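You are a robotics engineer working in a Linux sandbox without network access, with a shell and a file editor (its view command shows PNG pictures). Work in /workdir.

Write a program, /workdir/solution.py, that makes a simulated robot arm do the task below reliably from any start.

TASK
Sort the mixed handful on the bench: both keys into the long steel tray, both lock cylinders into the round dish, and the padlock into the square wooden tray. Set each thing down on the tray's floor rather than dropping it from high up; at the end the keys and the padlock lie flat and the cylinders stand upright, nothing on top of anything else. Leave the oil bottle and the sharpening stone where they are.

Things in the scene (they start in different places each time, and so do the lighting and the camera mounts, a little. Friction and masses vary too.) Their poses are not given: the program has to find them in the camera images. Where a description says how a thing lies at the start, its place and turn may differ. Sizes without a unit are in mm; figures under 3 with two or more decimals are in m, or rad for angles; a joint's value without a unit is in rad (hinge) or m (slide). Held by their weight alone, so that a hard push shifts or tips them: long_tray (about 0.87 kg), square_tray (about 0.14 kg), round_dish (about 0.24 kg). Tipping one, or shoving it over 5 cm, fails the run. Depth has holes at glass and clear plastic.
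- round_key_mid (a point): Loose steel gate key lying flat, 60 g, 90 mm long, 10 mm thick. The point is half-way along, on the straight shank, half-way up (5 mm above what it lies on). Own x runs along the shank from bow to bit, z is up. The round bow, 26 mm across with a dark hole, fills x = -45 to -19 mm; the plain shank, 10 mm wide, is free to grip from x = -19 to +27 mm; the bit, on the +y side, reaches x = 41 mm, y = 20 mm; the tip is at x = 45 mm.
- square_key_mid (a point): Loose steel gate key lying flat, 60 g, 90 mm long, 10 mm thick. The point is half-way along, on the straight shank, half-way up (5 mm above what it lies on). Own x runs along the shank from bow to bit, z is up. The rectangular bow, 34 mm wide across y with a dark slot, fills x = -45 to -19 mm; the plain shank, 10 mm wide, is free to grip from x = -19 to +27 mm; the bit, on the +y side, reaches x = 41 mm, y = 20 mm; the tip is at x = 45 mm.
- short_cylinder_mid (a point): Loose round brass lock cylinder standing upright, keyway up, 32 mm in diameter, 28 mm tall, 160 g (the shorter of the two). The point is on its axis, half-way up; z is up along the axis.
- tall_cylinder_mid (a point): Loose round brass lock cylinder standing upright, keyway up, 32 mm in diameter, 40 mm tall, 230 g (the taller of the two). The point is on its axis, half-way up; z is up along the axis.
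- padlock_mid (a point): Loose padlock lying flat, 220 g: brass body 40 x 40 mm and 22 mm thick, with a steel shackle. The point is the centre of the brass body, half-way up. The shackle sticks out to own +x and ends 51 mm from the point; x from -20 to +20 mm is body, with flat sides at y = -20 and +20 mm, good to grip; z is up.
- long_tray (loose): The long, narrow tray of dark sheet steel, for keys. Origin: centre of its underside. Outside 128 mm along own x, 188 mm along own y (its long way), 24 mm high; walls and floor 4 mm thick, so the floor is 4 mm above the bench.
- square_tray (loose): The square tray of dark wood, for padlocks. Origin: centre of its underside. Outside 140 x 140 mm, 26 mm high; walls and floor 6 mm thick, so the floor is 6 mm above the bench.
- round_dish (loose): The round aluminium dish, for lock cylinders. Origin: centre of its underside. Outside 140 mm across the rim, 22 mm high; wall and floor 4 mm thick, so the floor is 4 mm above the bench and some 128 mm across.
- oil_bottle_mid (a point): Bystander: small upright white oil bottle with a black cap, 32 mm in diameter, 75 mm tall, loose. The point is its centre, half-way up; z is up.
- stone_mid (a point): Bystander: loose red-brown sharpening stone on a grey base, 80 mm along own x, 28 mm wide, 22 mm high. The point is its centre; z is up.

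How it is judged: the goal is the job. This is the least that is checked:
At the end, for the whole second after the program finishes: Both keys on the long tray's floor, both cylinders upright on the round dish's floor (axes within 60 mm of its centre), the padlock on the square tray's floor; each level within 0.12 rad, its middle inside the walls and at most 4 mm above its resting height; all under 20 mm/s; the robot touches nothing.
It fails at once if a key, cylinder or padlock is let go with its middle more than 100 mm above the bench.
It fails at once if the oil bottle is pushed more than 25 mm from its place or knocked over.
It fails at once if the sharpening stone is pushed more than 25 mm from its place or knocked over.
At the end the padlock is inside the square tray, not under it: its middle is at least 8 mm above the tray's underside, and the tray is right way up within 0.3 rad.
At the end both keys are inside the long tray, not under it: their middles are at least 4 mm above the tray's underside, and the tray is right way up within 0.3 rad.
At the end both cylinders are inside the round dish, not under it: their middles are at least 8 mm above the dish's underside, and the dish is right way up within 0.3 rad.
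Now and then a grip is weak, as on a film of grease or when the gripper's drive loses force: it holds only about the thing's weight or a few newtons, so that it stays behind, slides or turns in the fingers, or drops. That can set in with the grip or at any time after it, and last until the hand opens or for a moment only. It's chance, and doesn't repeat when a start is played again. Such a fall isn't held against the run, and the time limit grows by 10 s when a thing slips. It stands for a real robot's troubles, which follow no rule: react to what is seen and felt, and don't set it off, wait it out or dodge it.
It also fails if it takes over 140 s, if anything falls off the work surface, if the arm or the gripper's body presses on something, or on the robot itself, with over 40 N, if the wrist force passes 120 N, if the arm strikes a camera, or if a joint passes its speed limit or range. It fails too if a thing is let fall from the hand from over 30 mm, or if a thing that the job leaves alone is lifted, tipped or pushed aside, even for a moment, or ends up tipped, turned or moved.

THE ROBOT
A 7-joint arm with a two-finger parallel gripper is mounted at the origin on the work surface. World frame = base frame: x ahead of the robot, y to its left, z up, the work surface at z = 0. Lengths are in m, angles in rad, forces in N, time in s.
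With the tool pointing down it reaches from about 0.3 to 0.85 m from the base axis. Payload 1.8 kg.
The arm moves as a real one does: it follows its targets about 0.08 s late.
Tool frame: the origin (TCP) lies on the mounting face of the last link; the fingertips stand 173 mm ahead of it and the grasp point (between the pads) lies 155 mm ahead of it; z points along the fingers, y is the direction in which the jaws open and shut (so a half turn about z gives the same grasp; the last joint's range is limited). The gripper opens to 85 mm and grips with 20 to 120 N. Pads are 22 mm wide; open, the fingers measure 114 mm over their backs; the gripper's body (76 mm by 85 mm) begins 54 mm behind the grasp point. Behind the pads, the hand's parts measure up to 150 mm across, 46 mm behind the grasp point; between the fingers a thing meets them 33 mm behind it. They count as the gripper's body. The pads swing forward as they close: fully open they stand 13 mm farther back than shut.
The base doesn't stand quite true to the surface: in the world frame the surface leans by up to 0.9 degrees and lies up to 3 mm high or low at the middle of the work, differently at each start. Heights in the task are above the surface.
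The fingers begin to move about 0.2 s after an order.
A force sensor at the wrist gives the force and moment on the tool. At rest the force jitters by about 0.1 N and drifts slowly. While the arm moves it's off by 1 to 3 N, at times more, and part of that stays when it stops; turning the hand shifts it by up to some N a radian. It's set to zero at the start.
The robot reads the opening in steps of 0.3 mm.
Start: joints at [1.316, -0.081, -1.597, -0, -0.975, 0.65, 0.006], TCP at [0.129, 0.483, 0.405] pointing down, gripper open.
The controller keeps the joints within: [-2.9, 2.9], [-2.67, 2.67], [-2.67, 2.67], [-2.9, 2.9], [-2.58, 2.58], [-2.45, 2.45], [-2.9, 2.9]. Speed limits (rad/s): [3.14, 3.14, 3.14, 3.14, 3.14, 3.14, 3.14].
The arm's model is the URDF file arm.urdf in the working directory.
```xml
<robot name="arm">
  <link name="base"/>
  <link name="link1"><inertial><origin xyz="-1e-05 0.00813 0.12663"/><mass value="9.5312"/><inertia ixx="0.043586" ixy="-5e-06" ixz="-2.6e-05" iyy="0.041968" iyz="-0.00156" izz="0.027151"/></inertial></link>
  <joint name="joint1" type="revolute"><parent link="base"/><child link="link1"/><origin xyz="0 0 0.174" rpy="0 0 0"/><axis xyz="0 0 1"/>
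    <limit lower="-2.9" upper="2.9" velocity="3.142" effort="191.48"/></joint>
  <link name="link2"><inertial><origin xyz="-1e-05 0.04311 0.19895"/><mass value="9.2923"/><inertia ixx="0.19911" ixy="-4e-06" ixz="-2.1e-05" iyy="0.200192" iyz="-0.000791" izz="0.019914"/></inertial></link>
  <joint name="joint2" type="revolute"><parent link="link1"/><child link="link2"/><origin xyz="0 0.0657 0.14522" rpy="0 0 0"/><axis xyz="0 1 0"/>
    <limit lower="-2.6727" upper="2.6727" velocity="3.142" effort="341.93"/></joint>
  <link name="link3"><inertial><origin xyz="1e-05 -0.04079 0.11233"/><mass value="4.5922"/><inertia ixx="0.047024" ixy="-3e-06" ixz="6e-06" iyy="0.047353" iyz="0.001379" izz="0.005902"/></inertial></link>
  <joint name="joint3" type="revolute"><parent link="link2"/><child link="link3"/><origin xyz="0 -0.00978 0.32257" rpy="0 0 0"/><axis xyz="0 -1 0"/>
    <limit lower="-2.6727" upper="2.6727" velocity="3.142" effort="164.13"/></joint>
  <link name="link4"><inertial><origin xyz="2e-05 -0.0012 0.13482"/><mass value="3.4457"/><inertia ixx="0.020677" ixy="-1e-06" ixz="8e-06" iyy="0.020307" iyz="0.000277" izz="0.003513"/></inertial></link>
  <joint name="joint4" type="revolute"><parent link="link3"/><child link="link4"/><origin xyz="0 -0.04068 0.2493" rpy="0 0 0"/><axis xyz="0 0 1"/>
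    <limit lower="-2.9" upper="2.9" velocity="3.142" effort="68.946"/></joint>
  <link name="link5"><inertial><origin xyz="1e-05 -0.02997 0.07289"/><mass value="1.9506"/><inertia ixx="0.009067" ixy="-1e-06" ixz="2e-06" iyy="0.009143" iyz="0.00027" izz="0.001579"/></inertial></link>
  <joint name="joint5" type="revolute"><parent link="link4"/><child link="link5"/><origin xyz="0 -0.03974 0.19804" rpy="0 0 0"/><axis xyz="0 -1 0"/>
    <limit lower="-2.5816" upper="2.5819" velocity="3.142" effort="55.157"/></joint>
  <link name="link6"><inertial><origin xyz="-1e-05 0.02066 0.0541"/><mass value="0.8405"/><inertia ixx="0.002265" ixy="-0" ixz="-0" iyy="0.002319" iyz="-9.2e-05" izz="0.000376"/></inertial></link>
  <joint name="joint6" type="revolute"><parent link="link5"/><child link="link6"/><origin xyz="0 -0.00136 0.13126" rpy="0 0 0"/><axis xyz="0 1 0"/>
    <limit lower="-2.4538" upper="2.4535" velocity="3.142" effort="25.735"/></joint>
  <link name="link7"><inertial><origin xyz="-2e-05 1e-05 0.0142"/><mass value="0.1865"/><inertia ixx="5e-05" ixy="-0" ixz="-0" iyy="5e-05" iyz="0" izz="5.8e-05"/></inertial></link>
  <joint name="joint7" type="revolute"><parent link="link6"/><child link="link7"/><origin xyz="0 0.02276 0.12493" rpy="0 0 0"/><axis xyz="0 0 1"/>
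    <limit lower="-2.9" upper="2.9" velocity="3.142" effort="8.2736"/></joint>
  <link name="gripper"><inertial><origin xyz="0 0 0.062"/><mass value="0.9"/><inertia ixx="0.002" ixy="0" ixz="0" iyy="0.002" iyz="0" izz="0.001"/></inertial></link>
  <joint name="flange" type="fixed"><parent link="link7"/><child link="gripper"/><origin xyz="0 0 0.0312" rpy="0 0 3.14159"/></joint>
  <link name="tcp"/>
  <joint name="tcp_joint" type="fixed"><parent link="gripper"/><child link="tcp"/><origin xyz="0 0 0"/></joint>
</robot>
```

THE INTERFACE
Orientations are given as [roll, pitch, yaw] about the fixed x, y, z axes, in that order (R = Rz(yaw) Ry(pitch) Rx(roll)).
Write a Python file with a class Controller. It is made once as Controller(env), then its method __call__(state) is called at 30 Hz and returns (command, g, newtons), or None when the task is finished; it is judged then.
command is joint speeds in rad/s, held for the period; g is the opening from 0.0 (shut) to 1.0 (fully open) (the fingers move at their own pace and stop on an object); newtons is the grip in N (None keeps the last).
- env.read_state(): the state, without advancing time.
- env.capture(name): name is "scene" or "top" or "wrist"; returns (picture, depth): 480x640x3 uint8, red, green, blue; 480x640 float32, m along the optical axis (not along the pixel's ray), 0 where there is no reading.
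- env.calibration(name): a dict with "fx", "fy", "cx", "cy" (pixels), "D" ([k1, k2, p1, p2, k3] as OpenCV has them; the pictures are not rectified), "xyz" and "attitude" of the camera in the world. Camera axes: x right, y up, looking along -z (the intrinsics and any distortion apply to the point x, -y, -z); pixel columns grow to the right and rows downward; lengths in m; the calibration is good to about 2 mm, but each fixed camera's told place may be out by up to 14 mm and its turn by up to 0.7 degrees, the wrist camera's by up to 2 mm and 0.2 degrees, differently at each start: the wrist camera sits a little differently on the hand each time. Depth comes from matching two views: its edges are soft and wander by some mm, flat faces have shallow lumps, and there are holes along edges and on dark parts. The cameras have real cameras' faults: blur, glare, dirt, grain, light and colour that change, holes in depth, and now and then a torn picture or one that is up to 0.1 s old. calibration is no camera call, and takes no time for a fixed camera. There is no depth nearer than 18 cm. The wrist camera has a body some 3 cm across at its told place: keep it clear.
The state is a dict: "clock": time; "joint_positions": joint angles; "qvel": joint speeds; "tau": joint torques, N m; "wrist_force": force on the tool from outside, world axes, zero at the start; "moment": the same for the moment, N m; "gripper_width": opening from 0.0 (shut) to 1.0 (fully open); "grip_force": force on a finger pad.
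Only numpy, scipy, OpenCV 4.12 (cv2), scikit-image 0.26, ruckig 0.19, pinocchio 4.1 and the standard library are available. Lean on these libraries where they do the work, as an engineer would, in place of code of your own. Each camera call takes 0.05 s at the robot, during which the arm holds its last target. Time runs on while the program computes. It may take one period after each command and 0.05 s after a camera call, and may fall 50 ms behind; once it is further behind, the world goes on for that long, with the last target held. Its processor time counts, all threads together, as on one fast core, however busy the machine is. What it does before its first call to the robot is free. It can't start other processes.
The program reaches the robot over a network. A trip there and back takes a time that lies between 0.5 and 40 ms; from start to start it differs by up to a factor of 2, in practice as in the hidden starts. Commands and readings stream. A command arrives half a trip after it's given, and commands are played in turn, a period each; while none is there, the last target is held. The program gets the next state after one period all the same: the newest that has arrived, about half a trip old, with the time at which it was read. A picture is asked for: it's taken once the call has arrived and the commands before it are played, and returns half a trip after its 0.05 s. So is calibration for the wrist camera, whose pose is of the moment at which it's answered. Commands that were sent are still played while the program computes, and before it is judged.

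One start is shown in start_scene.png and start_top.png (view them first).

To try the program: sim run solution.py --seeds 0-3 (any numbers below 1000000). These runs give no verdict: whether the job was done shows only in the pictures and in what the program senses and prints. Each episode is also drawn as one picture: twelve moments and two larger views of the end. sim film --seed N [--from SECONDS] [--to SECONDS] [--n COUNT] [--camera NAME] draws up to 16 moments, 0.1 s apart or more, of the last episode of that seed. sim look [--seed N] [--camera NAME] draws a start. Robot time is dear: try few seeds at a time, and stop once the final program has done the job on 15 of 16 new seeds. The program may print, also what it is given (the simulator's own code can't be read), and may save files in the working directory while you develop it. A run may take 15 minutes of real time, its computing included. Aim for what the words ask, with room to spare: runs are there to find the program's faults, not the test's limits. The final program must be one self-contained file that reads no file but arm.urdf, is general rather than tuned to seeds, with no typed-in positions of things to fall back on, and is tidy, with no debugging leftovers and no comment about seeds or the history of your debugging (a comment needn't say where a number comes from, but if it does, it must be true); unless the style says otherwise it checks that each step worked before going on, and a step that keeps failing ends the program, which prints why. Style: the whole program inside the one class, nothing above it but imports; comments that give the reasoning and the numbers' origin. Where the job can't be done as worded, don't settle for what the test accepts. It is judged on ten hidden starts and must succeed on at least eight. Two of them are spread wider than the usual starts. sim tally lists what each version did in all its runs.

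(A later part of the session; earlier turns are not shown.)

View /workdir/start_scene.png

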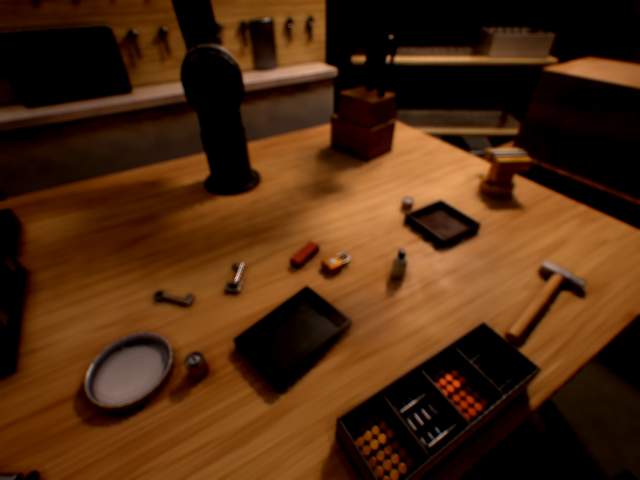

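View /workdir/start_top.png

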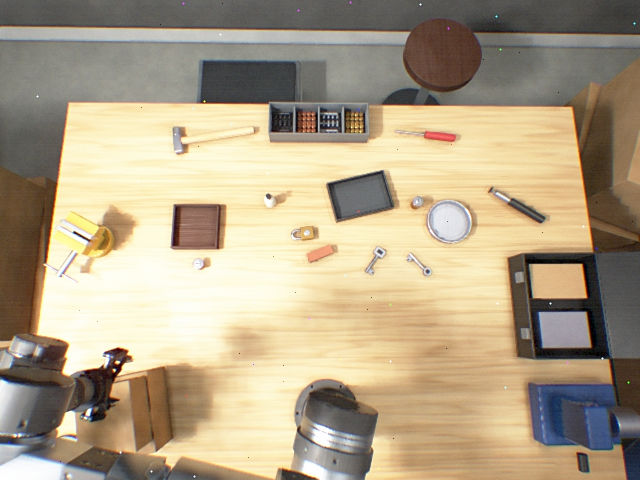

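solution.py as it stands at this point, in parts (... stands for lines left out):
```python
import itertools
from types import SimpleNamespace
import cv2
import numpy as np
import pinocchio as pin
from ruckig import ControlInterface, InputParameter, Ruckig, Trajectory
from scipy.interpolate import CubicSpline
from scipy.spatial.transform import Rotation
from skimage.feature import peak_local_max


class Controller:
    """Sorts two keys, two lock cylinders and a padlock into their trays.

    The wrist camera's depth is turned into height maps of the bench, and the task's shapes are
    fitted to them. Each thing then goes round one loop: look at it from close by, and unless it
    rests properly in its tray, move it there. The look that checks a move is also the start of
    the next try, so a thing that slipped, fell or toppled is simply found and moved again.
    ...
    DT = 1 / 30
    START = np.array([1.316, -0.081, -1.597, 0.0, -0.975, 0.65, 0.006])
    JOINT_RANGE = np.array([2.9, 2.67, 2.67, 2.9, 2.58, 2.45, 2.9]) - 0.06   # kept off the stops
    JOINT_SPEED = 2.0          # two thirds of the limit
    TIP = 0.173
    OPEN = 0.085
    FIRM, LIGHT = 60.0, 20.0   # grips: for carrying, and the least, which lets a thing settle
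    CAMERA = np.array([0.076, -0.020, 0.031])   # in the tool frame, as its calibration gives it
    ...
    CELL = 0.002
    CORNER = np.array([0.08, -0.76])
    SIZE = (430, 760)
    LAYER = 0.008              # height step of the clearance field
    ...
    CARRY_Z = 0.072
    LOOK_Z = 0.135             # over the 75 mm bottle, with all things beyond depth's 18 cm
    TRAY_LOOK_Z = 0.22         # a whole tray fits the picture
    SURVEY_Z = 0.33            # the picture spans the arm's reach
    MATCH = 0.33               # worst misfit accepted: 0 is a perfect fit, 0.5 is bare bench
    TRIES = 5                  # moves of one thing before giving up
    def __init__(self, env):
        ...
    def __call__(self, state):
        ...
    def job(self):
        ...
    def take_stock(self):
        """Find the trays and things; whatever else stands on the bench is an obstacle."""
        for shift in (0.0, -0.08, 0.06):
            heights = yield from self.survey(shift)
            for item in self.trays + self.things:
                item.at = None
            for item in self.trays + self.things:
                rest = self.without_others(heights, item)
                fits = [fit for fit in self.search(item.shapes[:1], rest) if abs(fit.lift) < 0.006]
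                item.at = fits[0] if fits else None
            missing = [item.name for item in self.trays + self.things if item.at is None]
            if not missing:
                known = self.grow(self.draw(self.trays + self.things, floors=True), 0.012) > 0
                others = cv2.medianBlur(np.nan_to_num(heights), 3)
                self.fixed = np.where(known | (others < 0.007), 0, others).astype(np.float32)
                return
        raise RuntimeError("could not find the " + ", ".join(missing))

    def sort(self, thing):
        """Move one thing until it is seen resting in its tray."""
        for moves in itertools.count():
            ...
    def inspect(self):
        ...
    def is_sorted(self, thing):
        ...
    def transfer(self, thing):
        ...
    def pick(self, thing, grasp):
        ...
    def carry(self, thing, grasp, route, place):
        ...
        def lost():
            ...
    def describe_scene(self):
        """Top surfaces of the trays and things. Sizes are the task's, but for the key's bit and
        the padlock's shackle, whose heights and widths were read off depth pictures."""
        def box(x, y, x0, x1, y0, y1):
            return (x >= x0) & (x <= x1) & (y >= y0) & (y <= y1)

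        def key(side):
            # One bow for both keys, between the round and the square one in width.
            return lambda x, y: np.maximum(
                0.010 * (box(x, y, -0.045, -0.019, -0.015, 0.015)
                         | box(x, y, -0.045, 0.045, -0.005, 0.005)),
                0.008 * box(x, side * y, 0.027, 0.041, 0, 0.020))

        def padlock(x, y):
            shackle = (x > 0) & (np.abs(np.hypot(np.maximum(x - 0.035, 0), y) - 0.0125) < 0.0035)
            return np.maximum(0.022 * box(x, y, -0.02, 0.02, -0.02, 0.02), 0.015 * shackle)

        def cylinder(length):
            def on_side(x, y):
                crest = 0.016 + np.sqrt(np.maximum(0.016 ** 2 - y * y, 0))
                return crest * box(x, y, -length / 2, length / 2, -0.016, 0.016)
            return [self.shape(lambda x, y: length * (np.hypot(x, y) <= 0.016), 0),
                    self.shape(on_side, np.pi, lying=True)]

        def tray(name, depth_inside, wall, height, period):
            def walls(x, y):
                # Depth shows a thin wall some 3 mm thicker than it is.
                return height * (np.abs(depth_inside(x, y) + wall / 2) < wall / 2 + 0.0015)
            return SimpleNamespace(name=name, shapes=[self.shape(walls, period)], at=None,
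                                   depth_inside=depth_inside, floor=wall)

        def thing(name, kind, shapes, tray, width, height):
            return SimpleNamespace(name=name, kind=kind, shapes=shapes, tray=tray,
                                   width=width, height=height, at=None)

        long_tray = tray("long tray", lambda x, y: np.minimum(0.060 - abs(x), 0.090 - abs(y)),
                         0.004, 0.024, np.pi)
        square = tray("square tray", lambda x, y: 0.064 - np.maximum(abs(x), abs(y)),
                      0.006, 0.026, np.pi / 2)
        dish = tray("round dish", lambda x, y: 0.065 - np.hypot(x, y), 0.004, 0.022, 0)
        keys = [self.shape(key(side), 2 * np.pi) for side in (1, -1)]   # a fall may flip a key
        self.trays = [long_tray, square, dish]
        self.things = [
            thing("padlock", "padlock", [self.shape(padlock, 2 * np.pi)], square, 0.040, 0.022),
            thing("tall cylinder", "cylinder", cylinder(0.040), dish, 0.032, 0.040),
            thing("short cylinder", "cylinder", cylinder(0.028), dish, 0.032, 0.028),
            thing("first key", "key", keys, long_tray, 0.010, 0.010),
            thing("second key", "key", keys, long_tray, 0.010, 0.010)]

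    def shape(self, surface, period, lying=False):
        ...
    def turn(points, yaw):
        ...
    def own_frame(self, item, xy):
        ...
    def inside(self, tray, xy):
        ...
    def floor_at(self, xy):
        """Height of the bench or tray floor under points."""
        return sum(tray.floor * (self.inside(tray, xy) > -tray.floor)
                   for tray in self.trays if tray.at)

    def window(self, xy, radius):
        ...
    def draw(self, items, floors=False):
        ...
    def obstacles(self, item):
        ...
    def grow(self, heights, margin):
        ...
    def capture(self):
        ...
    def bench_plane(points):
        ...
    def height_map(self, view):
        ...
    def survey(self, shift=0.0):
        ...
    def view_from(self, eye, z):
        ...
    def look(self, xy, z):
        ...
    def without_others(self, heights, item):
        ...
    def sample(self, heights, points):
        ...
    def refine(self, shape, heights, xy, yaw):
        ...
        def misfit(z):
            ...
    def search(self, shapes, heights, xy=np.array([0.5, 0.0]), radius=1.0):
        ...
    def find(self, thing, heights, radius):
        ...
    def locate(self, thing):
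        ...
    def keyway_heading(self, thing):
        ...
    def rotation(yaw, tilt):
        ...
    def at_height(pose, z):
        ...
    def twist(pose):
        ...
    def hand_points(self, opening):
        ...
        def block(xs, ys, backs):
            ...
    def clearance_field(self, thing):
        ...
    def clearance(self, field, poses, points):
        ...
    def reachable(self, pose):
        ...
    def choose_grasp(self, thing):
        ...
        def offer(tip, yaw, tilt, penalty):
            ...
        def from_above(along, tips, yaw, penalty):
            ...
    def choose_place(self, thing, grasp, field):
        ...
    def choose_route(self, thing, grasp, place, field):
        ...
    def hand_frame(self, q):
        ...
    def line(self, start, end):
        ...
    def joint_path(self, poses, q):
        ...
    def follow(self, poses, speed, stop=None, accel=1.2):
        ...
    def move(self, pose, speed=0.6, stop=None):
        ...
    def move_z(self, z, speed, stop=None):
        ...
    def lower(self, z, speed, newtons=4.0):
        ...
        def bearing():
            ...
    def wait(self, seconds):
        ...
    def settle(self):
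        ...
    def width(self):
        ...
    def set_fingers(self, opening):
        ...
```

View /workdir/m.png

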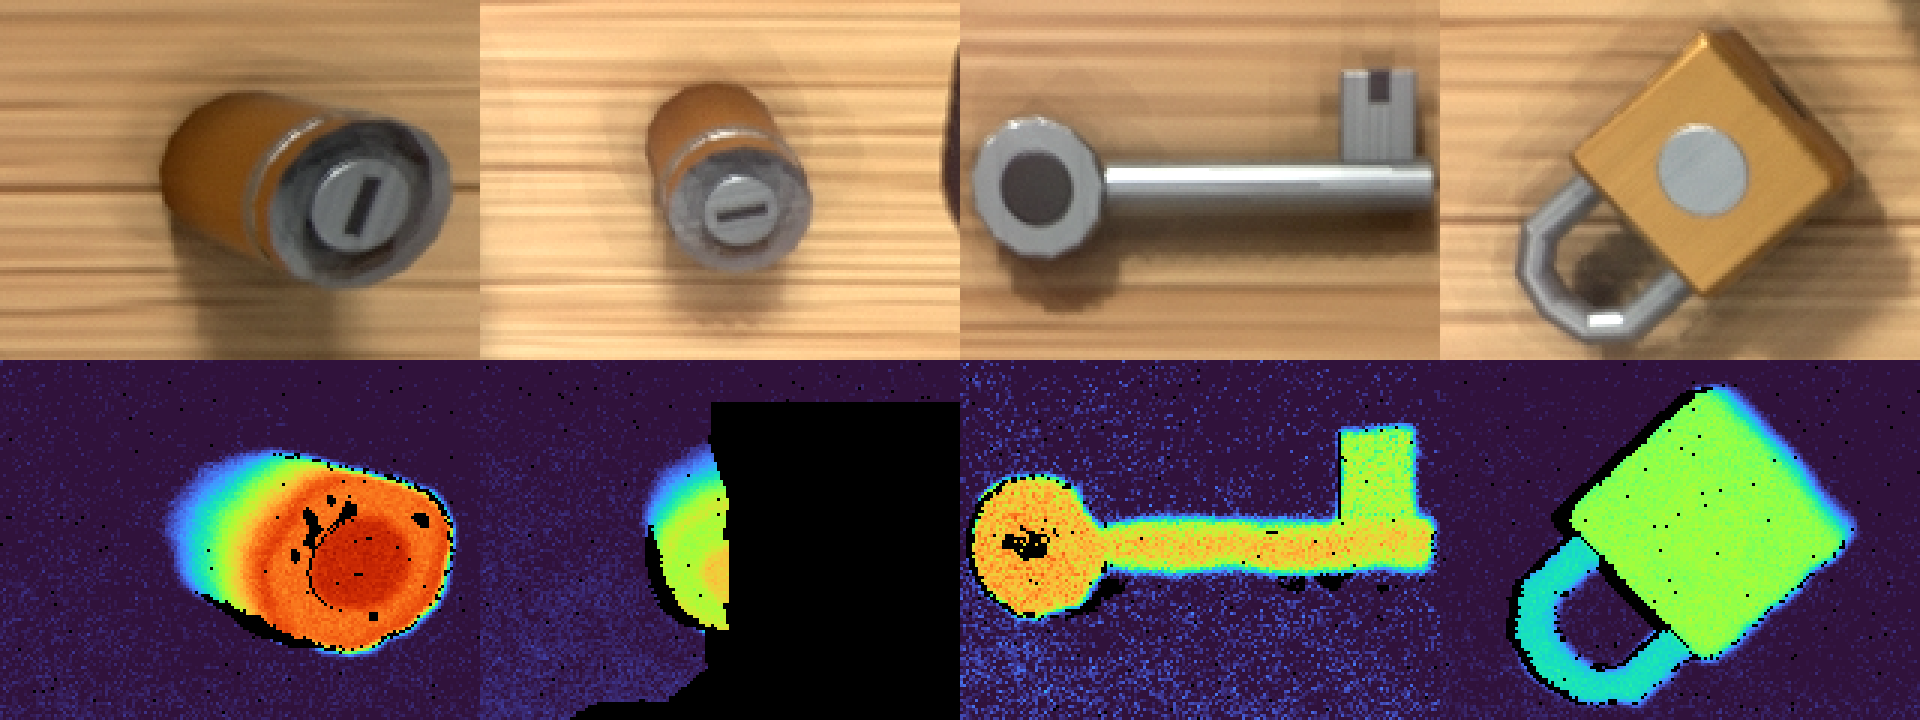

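```bash
cd /workdir; python3 - <<'E'
s=open('/workdir/solution.py').read()
s=s.replace('''        return sum(tray.floor * (self.inside(tray, xy) > -tray.floor)
                   for tray in self.trays if tray.at)''','''        return sum((tray.floor * (self.inside(tray, xy) > -tray.floor)
                    for tray in self.trays if tray.at), np.zeros(xy.shape[:-1]))''')
open('/workdir/solution.py','w').write(s)
E
python3 dev/off.py data/s0.pkl data/s1.pkl
```

View /workdir/m.png

```text
survey 0.6862403069999999
1.4016906120000003
long tray [0.4805 0.389 ] yaw 0.22 mis 0.281 lift -2.6 slope 0.002 seen 0.75
square tray [ 0.6165 -0.365 ] yaw -0.05 mis 0.210 lift -1.6 slope 0.008 seen 0.75
round dish [ 0.6975 -0.064 ] yaw 0.00 mis 0.293 lift -4.0 slope 0.016 seen 0.79
padlock [ 0.5005 -0.265 ] yaw 2.23 mis 0.112 lift -0.1 slope 0.016 seen 0.88
tall cylinder [ 0.4915 -0.088 ] yaw 0.00 mis 0.138 lift -3.4 slope 0.057 seen 0.86
short cylinder [0.3765 0.1955] yaw 0.00 mis 0.180 lift -2.2 slope 0.059 seen 0.76
first key [ 0.477 -0.391] yaw 1.46 mis 0.149 lift -0.3 slope 0.034 seen 0.97
second key [0.551  0.0775] yaw 4.75 mis 0.170 lift -0.3 slope 0.041 seen 1.00
  close padlock [ 0.5005 -0.2625] yaw 2.26 mis 0.139 lift 0.1 slope 0.001 seen 0.72 False 0.11
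  close first key [ 0.476 -0.388] yaw 1.47 mis 0.140 lift 0.1 slope 0.012 seen 0.95 False 0.21
  close padlock [ 0.501  -0.2625] yaw 2.29 mis 0.137 lift 0.1 slope 0.009 seen 0.76 False 0.12
  close tall cylinder [ 0.492  -0.0845] yaw 0.00 mis 0.168 lift -2.9 slope 0.045 seen 0.74 False 0.06
  close tall cylinder [ 0.4915 -0.0845] yaw 0.00 mis 0.175 lift -2.6 slope 0.058 seen 0.81 False 0.06
  close second key [0.552  0.0795] yaw 4.71 mis 0.158 lift -0.1 slope 0.009 seen 0.92 False 0.11
  close short cylinder [0.377 0.198] yaw 0.00 mis 0.304 lift -4.3 slope 0.280 seen 0.36 False 0.06
  close second key [0.551 0.078] yaw 4.79 mis 0.291 lift -0.1 slope 0.024 seen 0.51 False 0.09
padlock [ 5.000e-01 -2.610e-01  5.000e-03  5.428e+00 -0.000e+00] 0.06 [ 0.616 -0.365  0.011  5.447  0.   ] 0.09941583200000004 0.1319612690000005 0.21129095900000028
tall cylinder [ 4.920e-01 -8.400e-02  5.000e-03  6.021e+00 -0.000e+00] 0.052000000000000005 [ 0.693 -0.092  0.009  4.712  0.   ] 0.08999825500000025 0.06011646799999948 0.0844998480000001
short cylinder [0.377 0.198 0.005 0.524 0.   ] 0.052000000000000005 [ 0.693 -0.092  0.009  4.712 -0.   ] 0.08866710500000075 0.05987272699999924 0.08451217800000066
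first key [ 4.760e-01 -3.880e-01  2.000e-03  4.612e+00 -0.000e+00] 0.03 [0.49  0.346 0.006 0.224 0.   ] 0.07613400099999978 0.07509442100000019 0.10551344900000004
second key [ 5.510e-01  7.800e-02  2.000e-03  7.936e+00 -0.000e+00] 0.03 [0.49  0.346 0.006 0.224 0.   ] 0.0759583509999997 0.07685345000000066 0.10928505799999932
survey 0.5844777560000001
1.3045068890000007
long tray [ 0.556  -0.4405] yaw 3.03 mis 0.273 lift -3.0 slope 0.006 seen 0.69
square tray [ 0.6945 -0.0815] yaw 1.35 mis 0.253 lift -1.7 slope 0.005 seen 0.70
round dish [0.484 0.432] yaw 0.00 mis 0.283 lift -3.2 slope 0.014 seen 0.84
padlock [0.67   0.0935] yaw 1.20 mis 0.127 lift 0.1 slope 0.003 seen 0.92
tall cylinder [ 0.456 -0.314] yaw 0.00 mis 0.125 lift -3.4 slope 0.064 seen 0.87
short cylinder [0.4835 0.1285] yaw 0.00 mis 0.148 lift -3.5 slope 0.042 seen 0.95
first key [0.5705 0.132 ] yaw 1.99 mis 0.147 lift -0.1 slope 0.034 seen 0.99
second key [0.391 0.305] yaw 3.82 mis 0.184 lift -0.5 slope 0.053 seen 0.96
  close tall cylinder [ 0.4555 -0.317 ] yaw 0.00 mis 0.172 lift -2.8 slope 0.045 seen 0.72 False 0.07
  close tall cylinder [ 0.455 -0.316] yaw 0.00 mis 0.234 lift -2.3 slope 0.150 seen 0.55 False 0.07
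  close short cylinder [0.484  0.1255] yaw 0.00 mis 0.187 lift -3.1 slope 0.071 seen 0.75 False 0.05
  close first key [0.5705 0.1295] yaw 1.95 mis 0.134 lift 0.1 slope 0.009 seen 0.89 False 0.22
  close short cylinder [0.4825 0.1255] yaw 0.00 mis 0.183 lift -2.9 slope 0.057 seen 0.78 False 0.05
  close first key [0.569  0.1295] yaw 1.97 mis 0.162 lift -0.0 slope 0.021 seen 0.79 False 0.23
  close second key [0.391  0.3025] yaw 3.82 mis 0.202 lift -0.2 slope 0.040 seen 0.71 False 0.11
padlock [0.671 0.095 0.005 1.205 0.   ] 0.06 [ 0.694 -0.081  0.011  6.843 -0.   ] 0.08719260700000042 0.13010616999999947 0.08012021900000121
tall cylinder [ 4.55e-01 -3.16e-01  5.00e-03  5.76e+00 -0.00e+00] 0.052000000000000005 [0.5   0.456 0.009 1.178 0.   ] 0.08798578600000084 0.05886697799999929 0.08268584800000056
short cylinder [0.483 0.126 0.005 0.262 0.   ] 0.052000000000000005 [ 0.512  0.44   0.009  0.393 -0.   ] 0.0887342560000004 0.05669969799999919 0.08522109799999988
first key [ 5.690e-01  1.300e-01  2.000e-03  5.107e+00 -0.000e+00] 0.03 [ 0.551 -0.484  0.006  3.426  0.   ] 0.07633151100000113 0.07584928099999999 0.10316976999999916
second key [ 3.910e-01  3.030e-01  2.000e-03  6.963e+00 -0.000e+00] 0.03 [ 5.610e-01 -3.970e-01  6.000e-03  6.175e+00  0.000e+00] 0.0745892709999989 0.07238325299999993 0.10426847899999991
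```

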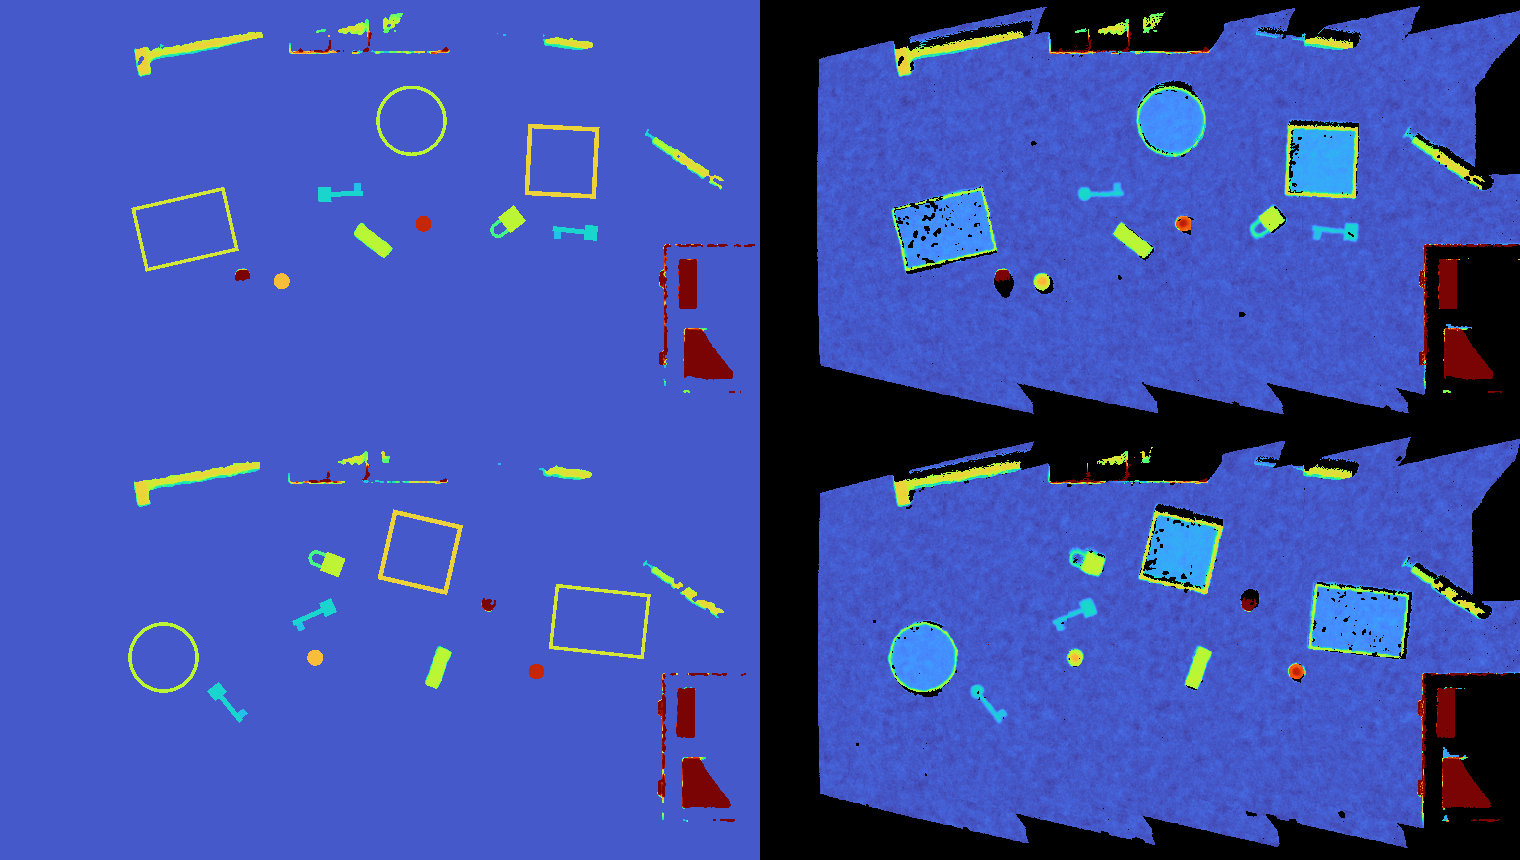

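```bash
cd /workdir; python3 - <<'E'
s=open('/workdir/solution.py').read()
def rep(a,b):
    global s
    assert a in s, a
    s=s.replace(a,b)
rep('''                known = self.grow(self.draw(self.trays + self.things, floors=True), 0.012) > 0
                others = cv2.medianBlur(np.nan_to_num(heights), 3)
                self.fixed = np.where(known | (others < 0.007), 0, others).astype(np.float32)
                return
''','''                known = self.grow(self.draw(self.trays + self.things, floors=True), 0.012) > 0
                others = cv2.medianBlur(np.nan_to_num(heights), 3)
                others[known | (others < 0.007)] = 0
                # The bottle's black cap may give no depth, so what is taller than a cylinder
                # counts as bottle-high; and an obstacle may go on where the camera cannot see.
                others[(others > 0.045) & (others < 0.075)] = 0.075
                self.fixed = np.where(np.isnan(heights) & ~known, self.grow(others, 0.016), others)
                return
''')
rep('''            return [self.shape(lambda x, y: length * (np.hypot(x, y) <= 0.016), 0),
                    self.shape(on_side, np.pi, lying=True)]
''','''            return [self.shape(upright, 0), self.shape(on_side, np.pi, lying=True)]
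''')
rep('''            def on_side(x, y):
''','''            def upright(x, y):
                return (length - 0.003 * (np.hypot(x, y) > 0.009)) * (np.hypot(x, y) <= 0.016)

            def on_side(x, y):
''')
rep('''        """Top surfaces of the trays and things. Sizes are the task's, but for the key's bit and
        the padlock's shackle, whose heights and widths were read off depth pictures."""''',
'''        """Top surfaces of the trays and things. Sizes are the task's, but for the key's bit, the
        padlock's shackle and the cylinders' raised plug, which were read off depth pictures."""''')
a=s.index("            def walls(x, y):"); b=s.index("        def thing(name")
s=s[:a]+'''            def walls(x, y):
                # Depth shows a thin wall some 3 mm thicker than it is.
                return height * (np.abs(depth_inside(x, y) + wall / 2) < wall / 2 + 0.0015)
            shape = self.shape(walls, period)
            # It also shows the wall 2 mm lower; and the border on the inside is the floor.
            shape.top -= 0.002
            shape.z = np.clip(shape.z, wall * (depth_inside(*shape.points.T) > 0), shape.top)
            return SimpleNamespace(name=name, shapes=[shape], depth_inside=depth_inside,
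                                   floor=wall, at=None)

'''+s[b:]
open('/workdir/solution.py','w').write(s)
E
python3 dev/off.py data/s0.pkl data/s1.pkl | grep -v "0\.0[0-9]* \[" | head -20
cat > dev/mk.py <<'E'
import sys
src=open('/workdir/solution.py').read().replace('class Controller:','class Base:')
open('/workdir/dev/run.py','w').write(src+'\n\n'+open('/workdir/dev/wrap.py').read()+(open(sys.argv[1]).read() if len(sys.argv)>1 else ''))
E
cat > dev/wrap.py <<'E'
import pickle, os, time
class Controller(Base):
    def __init__(s, env):
        s.raw=[]; s.trace=[]; s.phase=''
        class E:
            def capture(e,n): e.c=env.capture(n); return e.c
            def calibration(e,n): c=env.calibration(n); s.raw.append((e.c,c,s.state)); return c
        s.real=env
        super().__init__(E())
    def log(s,*a): print(f"{s.state['clock']:6.1f}",*a)
    def __call__(s,st):
        try: r=super().__call__(st)
        except Exception:
            import traceback; print(traceback.format_exc()); r=None
        s.trace.append((st['clock'],s.phase,s.pose.copy(),s.hand_frame(st['joint_positions']).translation.copy(),st['wrist_force'],st['gripper_width']*85,st['grip_force'],st['moment']))
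        if r is None:
            n=len([f for f in os.listdir('data') if f.startswith('r')])
            pickle.dump((s.trace,s.raw),open(f'data/r{n}.pkl','wb')); print('saved',n,'t',st['clock'])
        return r
    def fmt(s,a): return f'{a.xy.round(3)} yaw {a.yaw:.2f} mis {a.misfit:.2f} lift {a.lift*1e3:.1f} sl {a.slope:.3f} seen {a.seen:.2f}'+(' LYING' if a.shape.lying else '')
    def take_stock(s):
        yield from super().take_stock()
        s.log('stock',' | '.join(f'{i.name} {i.at.xy.round(2)} {i.at.misfit:.2f}' for i in s.trays+s.things))
    def find(s,t,h,r):
        ok=super().find(t,h,r)
        if r!=0.03 or not ok or not s.is_sorted(t): s.log('find',t.name,r,s.fmt(t.at) if ok else 'NONE', f'in {s.inside(t.tray,t.at.xy)*1e3:.0f}' if s.inside(t.tray,t.at.xy)>0 else '')
        return ok
    def pick(s,t,g):
        s.phase='pick'; s.ev=[]; r=yield from super().pick(t,g); s.phase=''
        gap=s.clearance(s.clearance_field(t),g.pose[None],s.hand_points(g.opening))[0]
        s.log(f'  pick z {g.pose[2]*1e3:.1f}->{s.pose[2]*1e3:.1f} tilt {g.pose[4]:.1f} gap {gap*1e3:.0f} w {s.width()*1e3:.1f} F {s.state["grip_force"]:.0f}',r or ''); return r
    def carry(s,t,g,route,p):
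        s.phase='carry'; n=len(s.trace); r=yield from super().carry(t,g,route,p); s.phase=''
        gap=s.clearance(s.clearance_field(t),p[None],np.vstack([g.held,s.hand_points(g.opening)]))[0]
        s.log(f'  place {p[:2].round(3)} z {p[2]*1e3:.1f}->{s.pose[2]*1e3:.1f} gap {gap*1e3:.0f} minF {min(x[6] for x in s.trace[n:]):.0f} maxFz {max(x[4][2] for x in s.trace[n:]):.0f}',r or ''); return r
E
python3 dev/mk.py; sim run dev/run.py --seeds 0-1
```

```text
survey 0.62449597
1.3610292829999997
long tray [0.4805 0.389 ] yaw 0.22 mis 0.232 lift -0.6 slope 0.002 seen 0.75
square tray [ 0.6165 -0.365 ] yaw -0.05 mis 0.166 lift 0.4 slope 0.008 seen 0.75
round dish [ 0.6975 -0.064 ] yaw 0.00 mis 0.238 lift -2.0 slope 0.016 seen 0.79
padlock [ 0.5005 -0.265 ] yaw 2.23 mis 0.112 lift -0.1 slope 0.016 seen 0.88
tall cylinder [ 0.4915 -0.0875] yaw 0.00 mis 0.111 lift -1.3 slope 0.046 seen 0.86
short cylinder [0.3765 0.1955] yaw 0.00 mis 0.143 lift -0.5 slope 0.066 seen 0.76
first key [ 0.477 -0.391] yaw 1.46 mis 0.149 lift -0.3 slope 0.034 seen 0.97
second key [0.551  0.0775] yaw 4.75 mis 0.170 lift -0.3 slope 0.041 seen 1.00
  close padlock [ 0.5005 -0.2625] yaw 2.26 mis 0.139 lift 0.1 slope 0.001 seen 0.72 False 0.11
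  close first key [ 0.476 -0.388] yaw 1.47 mis 0.140 lift 0.1 slope 0.012 seen 0.95 False 0.22
  close padlock [ 0.501  -0.2625] yaw 2.29 mis 0.137 lift 0.1 slope 0.009 seen 0.76 False 0.11
  close tall cylinder [ 0.4925 -0.0845] yaw 0.00 mis 0.145 lift -1.0 slope 0.063 seen 0.74 False 0.08
  close tall cylinder [ 0.4915 -0.0845] yaw 0.00 mis 0.151 lift -0.6 slope 0.048 seen 0.81 False 0.06
  close second key [0.552  0.0795] yaw 4.71 mis 0.158 lift -0.1 slope 0.009 seen 0.92 False 0.11
  close short cylinder [0.377 0.198] yaw 0.00 mis 0.286 lift -1.7 slope 0.119 seen 0.36 False 0.06
  close second key [0.551 0.078] yaw 4.79 mis 0.291 lift -0.1 slope 0.024 seen 0.51 False 0.09
survey 0.5732440700000003
1.3063954669999998
seed 0: ran (90.28 s, 4.66 s of it while the program computed)
  peaks (forces smoothed over 0.04 s; joint_speed as a share of its limit): {'wrist_N': 18.25, 'joint_speed': 0.63}
  printed:
       8.4 stock long tray [ 0.64 -0.26] 0.19 | square tray [0.53 0.33] 0.17 | round dish [0.61 0.03] 0.21 | padlock [0.45 0.19] 0.12 | tall cylinder [ 0.47 -0.06] 0.11 | short cylinder [0.45 0.11] 0.10 | first key [ 0.36 -0.35] 0.15 | second key [ 0.52 -0.2 ] 0.20
      11.4 find first key 0.12 [ 0.364 -0.346] yaw 2.70 mis 0.10 lift 0.1 sl 0.009 seen 0.97 
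      16.2   pick z 1.5->2.4 tilt -0.0 gap 146 w 7.8 F 67 
      21.9   place [ 0.634 -0.302] z 5.5->6.2 gap 14 minF 61 maxFz 17 
      24.4 find first key 0.12 [ 0.636 -0.3  ] yaw 2.89 mis 0.14 lift 0.2 sl 0.020 seen 0.97 in 48
      25.9 find second key 0.12 [ 0.519 -0.198] yaw 4.07 mis 0.15 lift -0.1 sl 0.008 seen 0.94 
      31.3   pick z 1.5->2.5 tilt -0.0 gap 38 w 7.8 F 67 
      36.2   place [ 0.645 -0.234] z 5.5->6.2 gap 21 minF 62 maxFz 15 
      38.9 find second key 0.12 [ 0.643 -0.233] yaw 3.68 mis 0.18 lift -0.3 sl 0.041 seen 1.00 in 54
      40.5 find tall cylinder 0.12 [ 0.472 -0.061] yaw 0.00 mis 0.15 lift -1.2 sl 0.027 seen 0.66 
      44.3   pick z 5.0->5.0 tilt 0.0 gap 66 w 30.7 F 60 
      45.0   place [0.635 0.031] z 9.0->68.7 gap 10 minF 0 maxFz 3 slipped out of the fingers
    46.4 s: the tall cylinder slipped out of the fingers; looking again.
      47.3 find tall cylinder 0.12 [ 0.466 -0.06 ] yaw 0.00 mis 0.16 lift -0.7 sl 0.035 seen 0.67 
      51.1   pick z 5.0->5.0 tilt 0.0 gap 70 w 30.7 F 60 
      56.2   place [0.635 0.031] z 9.0->9.3 gap 10 minF 59 maxFz 9 
      58.6 find tall cylinder 0.12 [0.638 0.031] yaw 0.00 mis 0.18 lift -0.6 sl 0.068 seen 0.62 in 34
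      60.1 find short cylinder 0.12 [0.446 0.107] yaw 0.00 mis 0.15 lift -1.1 sl 0.037 seen 0.74 
      63.9   pick z 5.0->5.0 tilt 0.0 gap 20 w 30.0 F 61 
      68.8   place [0.591 0.031] z 9.0->9.4 gap 17 minF 60 maxFz 10 
      71.2 find short cylinder 0.12 [0.593 0.032] yaw 0.00 mis 0.14 lift -1.4 sl 0.044 seen 0.72 in 51
      72.7 find padlock 0.12 [0.452 0.191] yaw 5.94 mis 0.12 lift 0.2 sl 0.008 seen 0.76 
      77.0   pick z 5.0->5.0 tilt 0.0 gap 19 w 38.5 F 65 
      81.9   place [0.53  0.331] z 11.0->11.2 gap 23 minF 64 maxFz 11 
      84.7 find padlock 0.12 [0.531 0.332] yaw 5.59 mis 0.12 lift 0.3 sl 0.008 seen 0.81 in 63
    Done: all five things were seen resting in their trays.
    saved 0 t 88.5917
seed 1: ran (103.35 s, 4.81 s of it while the program computed)
  peaks (forces smoothed over 0.04 s; joint_speed as a share of its limit): {'wrist_N': 19.69, 'joint_speed': 0.64}
  printed:
       8.4 stock long tray [0.48 0.39] 0.23 | square tray [ 0.62 -0.37] 0.18 | round dish [ 0.7  -0.06] 0.22 | padlock [ 0.5  -0.26] 0.11 | tall cylinder [ 0.49 -0.09] 0.08 | short cylinder [0.38 0.2 ] 0.15 | first key [ 0.48 -0.39] 0.14 | second key [0.55 0.08] 0.19
      11.3 find first key 0.12 [ 0.478 -0.388] yaw 1.47 mis 0.12 lift 0.2 sl 0.022 seen 0.97 
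      16.6   pick z 1.5->1.1 tilt -0.0 gap 36 w 7.8 F 66 
      26.7   place [0.472 0.432] z 5.5->4.1 gap 14 minF 61 maxFz 15 
      29.2 find first key 0.12 [0.47  0.438] yaw 3.38 mis 0.17 lift 0.0 sl 0.023 seen 0.84 in 40
      30.9 find short cylinder 0.12 [0.376 0.197] yaw 0.00 mis 0.16 lift -1.2 sl 0.017 seen 0.68 
      35.1   pick z 5.0->5.0 tilt 0.0 gap 16 w 30.0 F 61 
      43.2   place [ 0.725 -0.055] z 9.0->9.4 gap 10 minF 60 maxFz 5 
      45.7 find short cylinder 0.12 [ 0.726 -0.053] yaw 0.00 mis 0.17 lift -1.5 sl 0.021 seen 0.68 in 35
      47.3 find tall cylinder 0.12 [ 0.492 -0.084] yaw 0.00 mis 0.17 lift -0.9 sl 0.014 seen 0.62 
      51.1   pick z 5.0->5.0 tilt -0.0 gap 45 w 30.4 F 60 
      56.1   place [ 0.681 -0.067] z 9.0->9.1 gap 17 minF 59 maxFz 4 
      58.5 find tall cylinder 0.12 [ 0.685 -0.064] yaw 0.00 mis 0.21 lift -1.3 sl 0.038 seen 0.51 in 53
      60.0 find second key 0.12 [0.551 0.078] yaw 4.76 mis 0.16 lift -0.1 sl 0.021 seen 0.94 
      65.6   pick z 1.5->0.7 tilt -0.0 gap 42 w 7.8 F 70 
      66.2   place [0.482 0.365] z 5.5->52.8 gap 21 minF 0 maxFz 20 slipped out of the fingers
    67.5 s: the second key slipped out of the fingers; looking again.
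      69.1 find second key 0.12 [0.545 0.077] yaw 4.76 mis 0.15 lift -0.1 sl 0.023 seen 0.96 
      74.8   pick z 1.5->0.8 tilt -0.0 gap 38 w 7.8 F 67 
      80.3   place [0.482 0.365] z 5.5->4.1 gap 21 minF 61 maxFz 19 
      82.9 find second key 0.12 [0.48  0.365] yaw 4.51 mis 0.19 lift -0.5 sl 0.034 seen 0.90 in 53
      85.1 find padlock 0.12 [ 0.501 -0.262] yaw 2.25 mis 0.12 lift 0.1 sl 0.002 seen 0.77 
      89.2   pick z 5.0->5.0 tilt -0.0 gap 46 w 38.2 F 65 
      95.1   place [ 0.616 -0.366] z 11.0->11.2 gap 24 minF 65 maxFz 8 
      97.5 find padlock 0.12 [ 0.621 -0.368] yaw 2.29 mis 0.13 lift 0.1 sl 0.004 seen 0.76 in 59
    Done: all five things were seen resting in their trays.
    saved 1 t 101.7083
seed 0 drawn, picture: /workdir/pics/film_5_0.png
seed 1 drawn, picture: /workdir/pics/film_5_1.png
2 run
```

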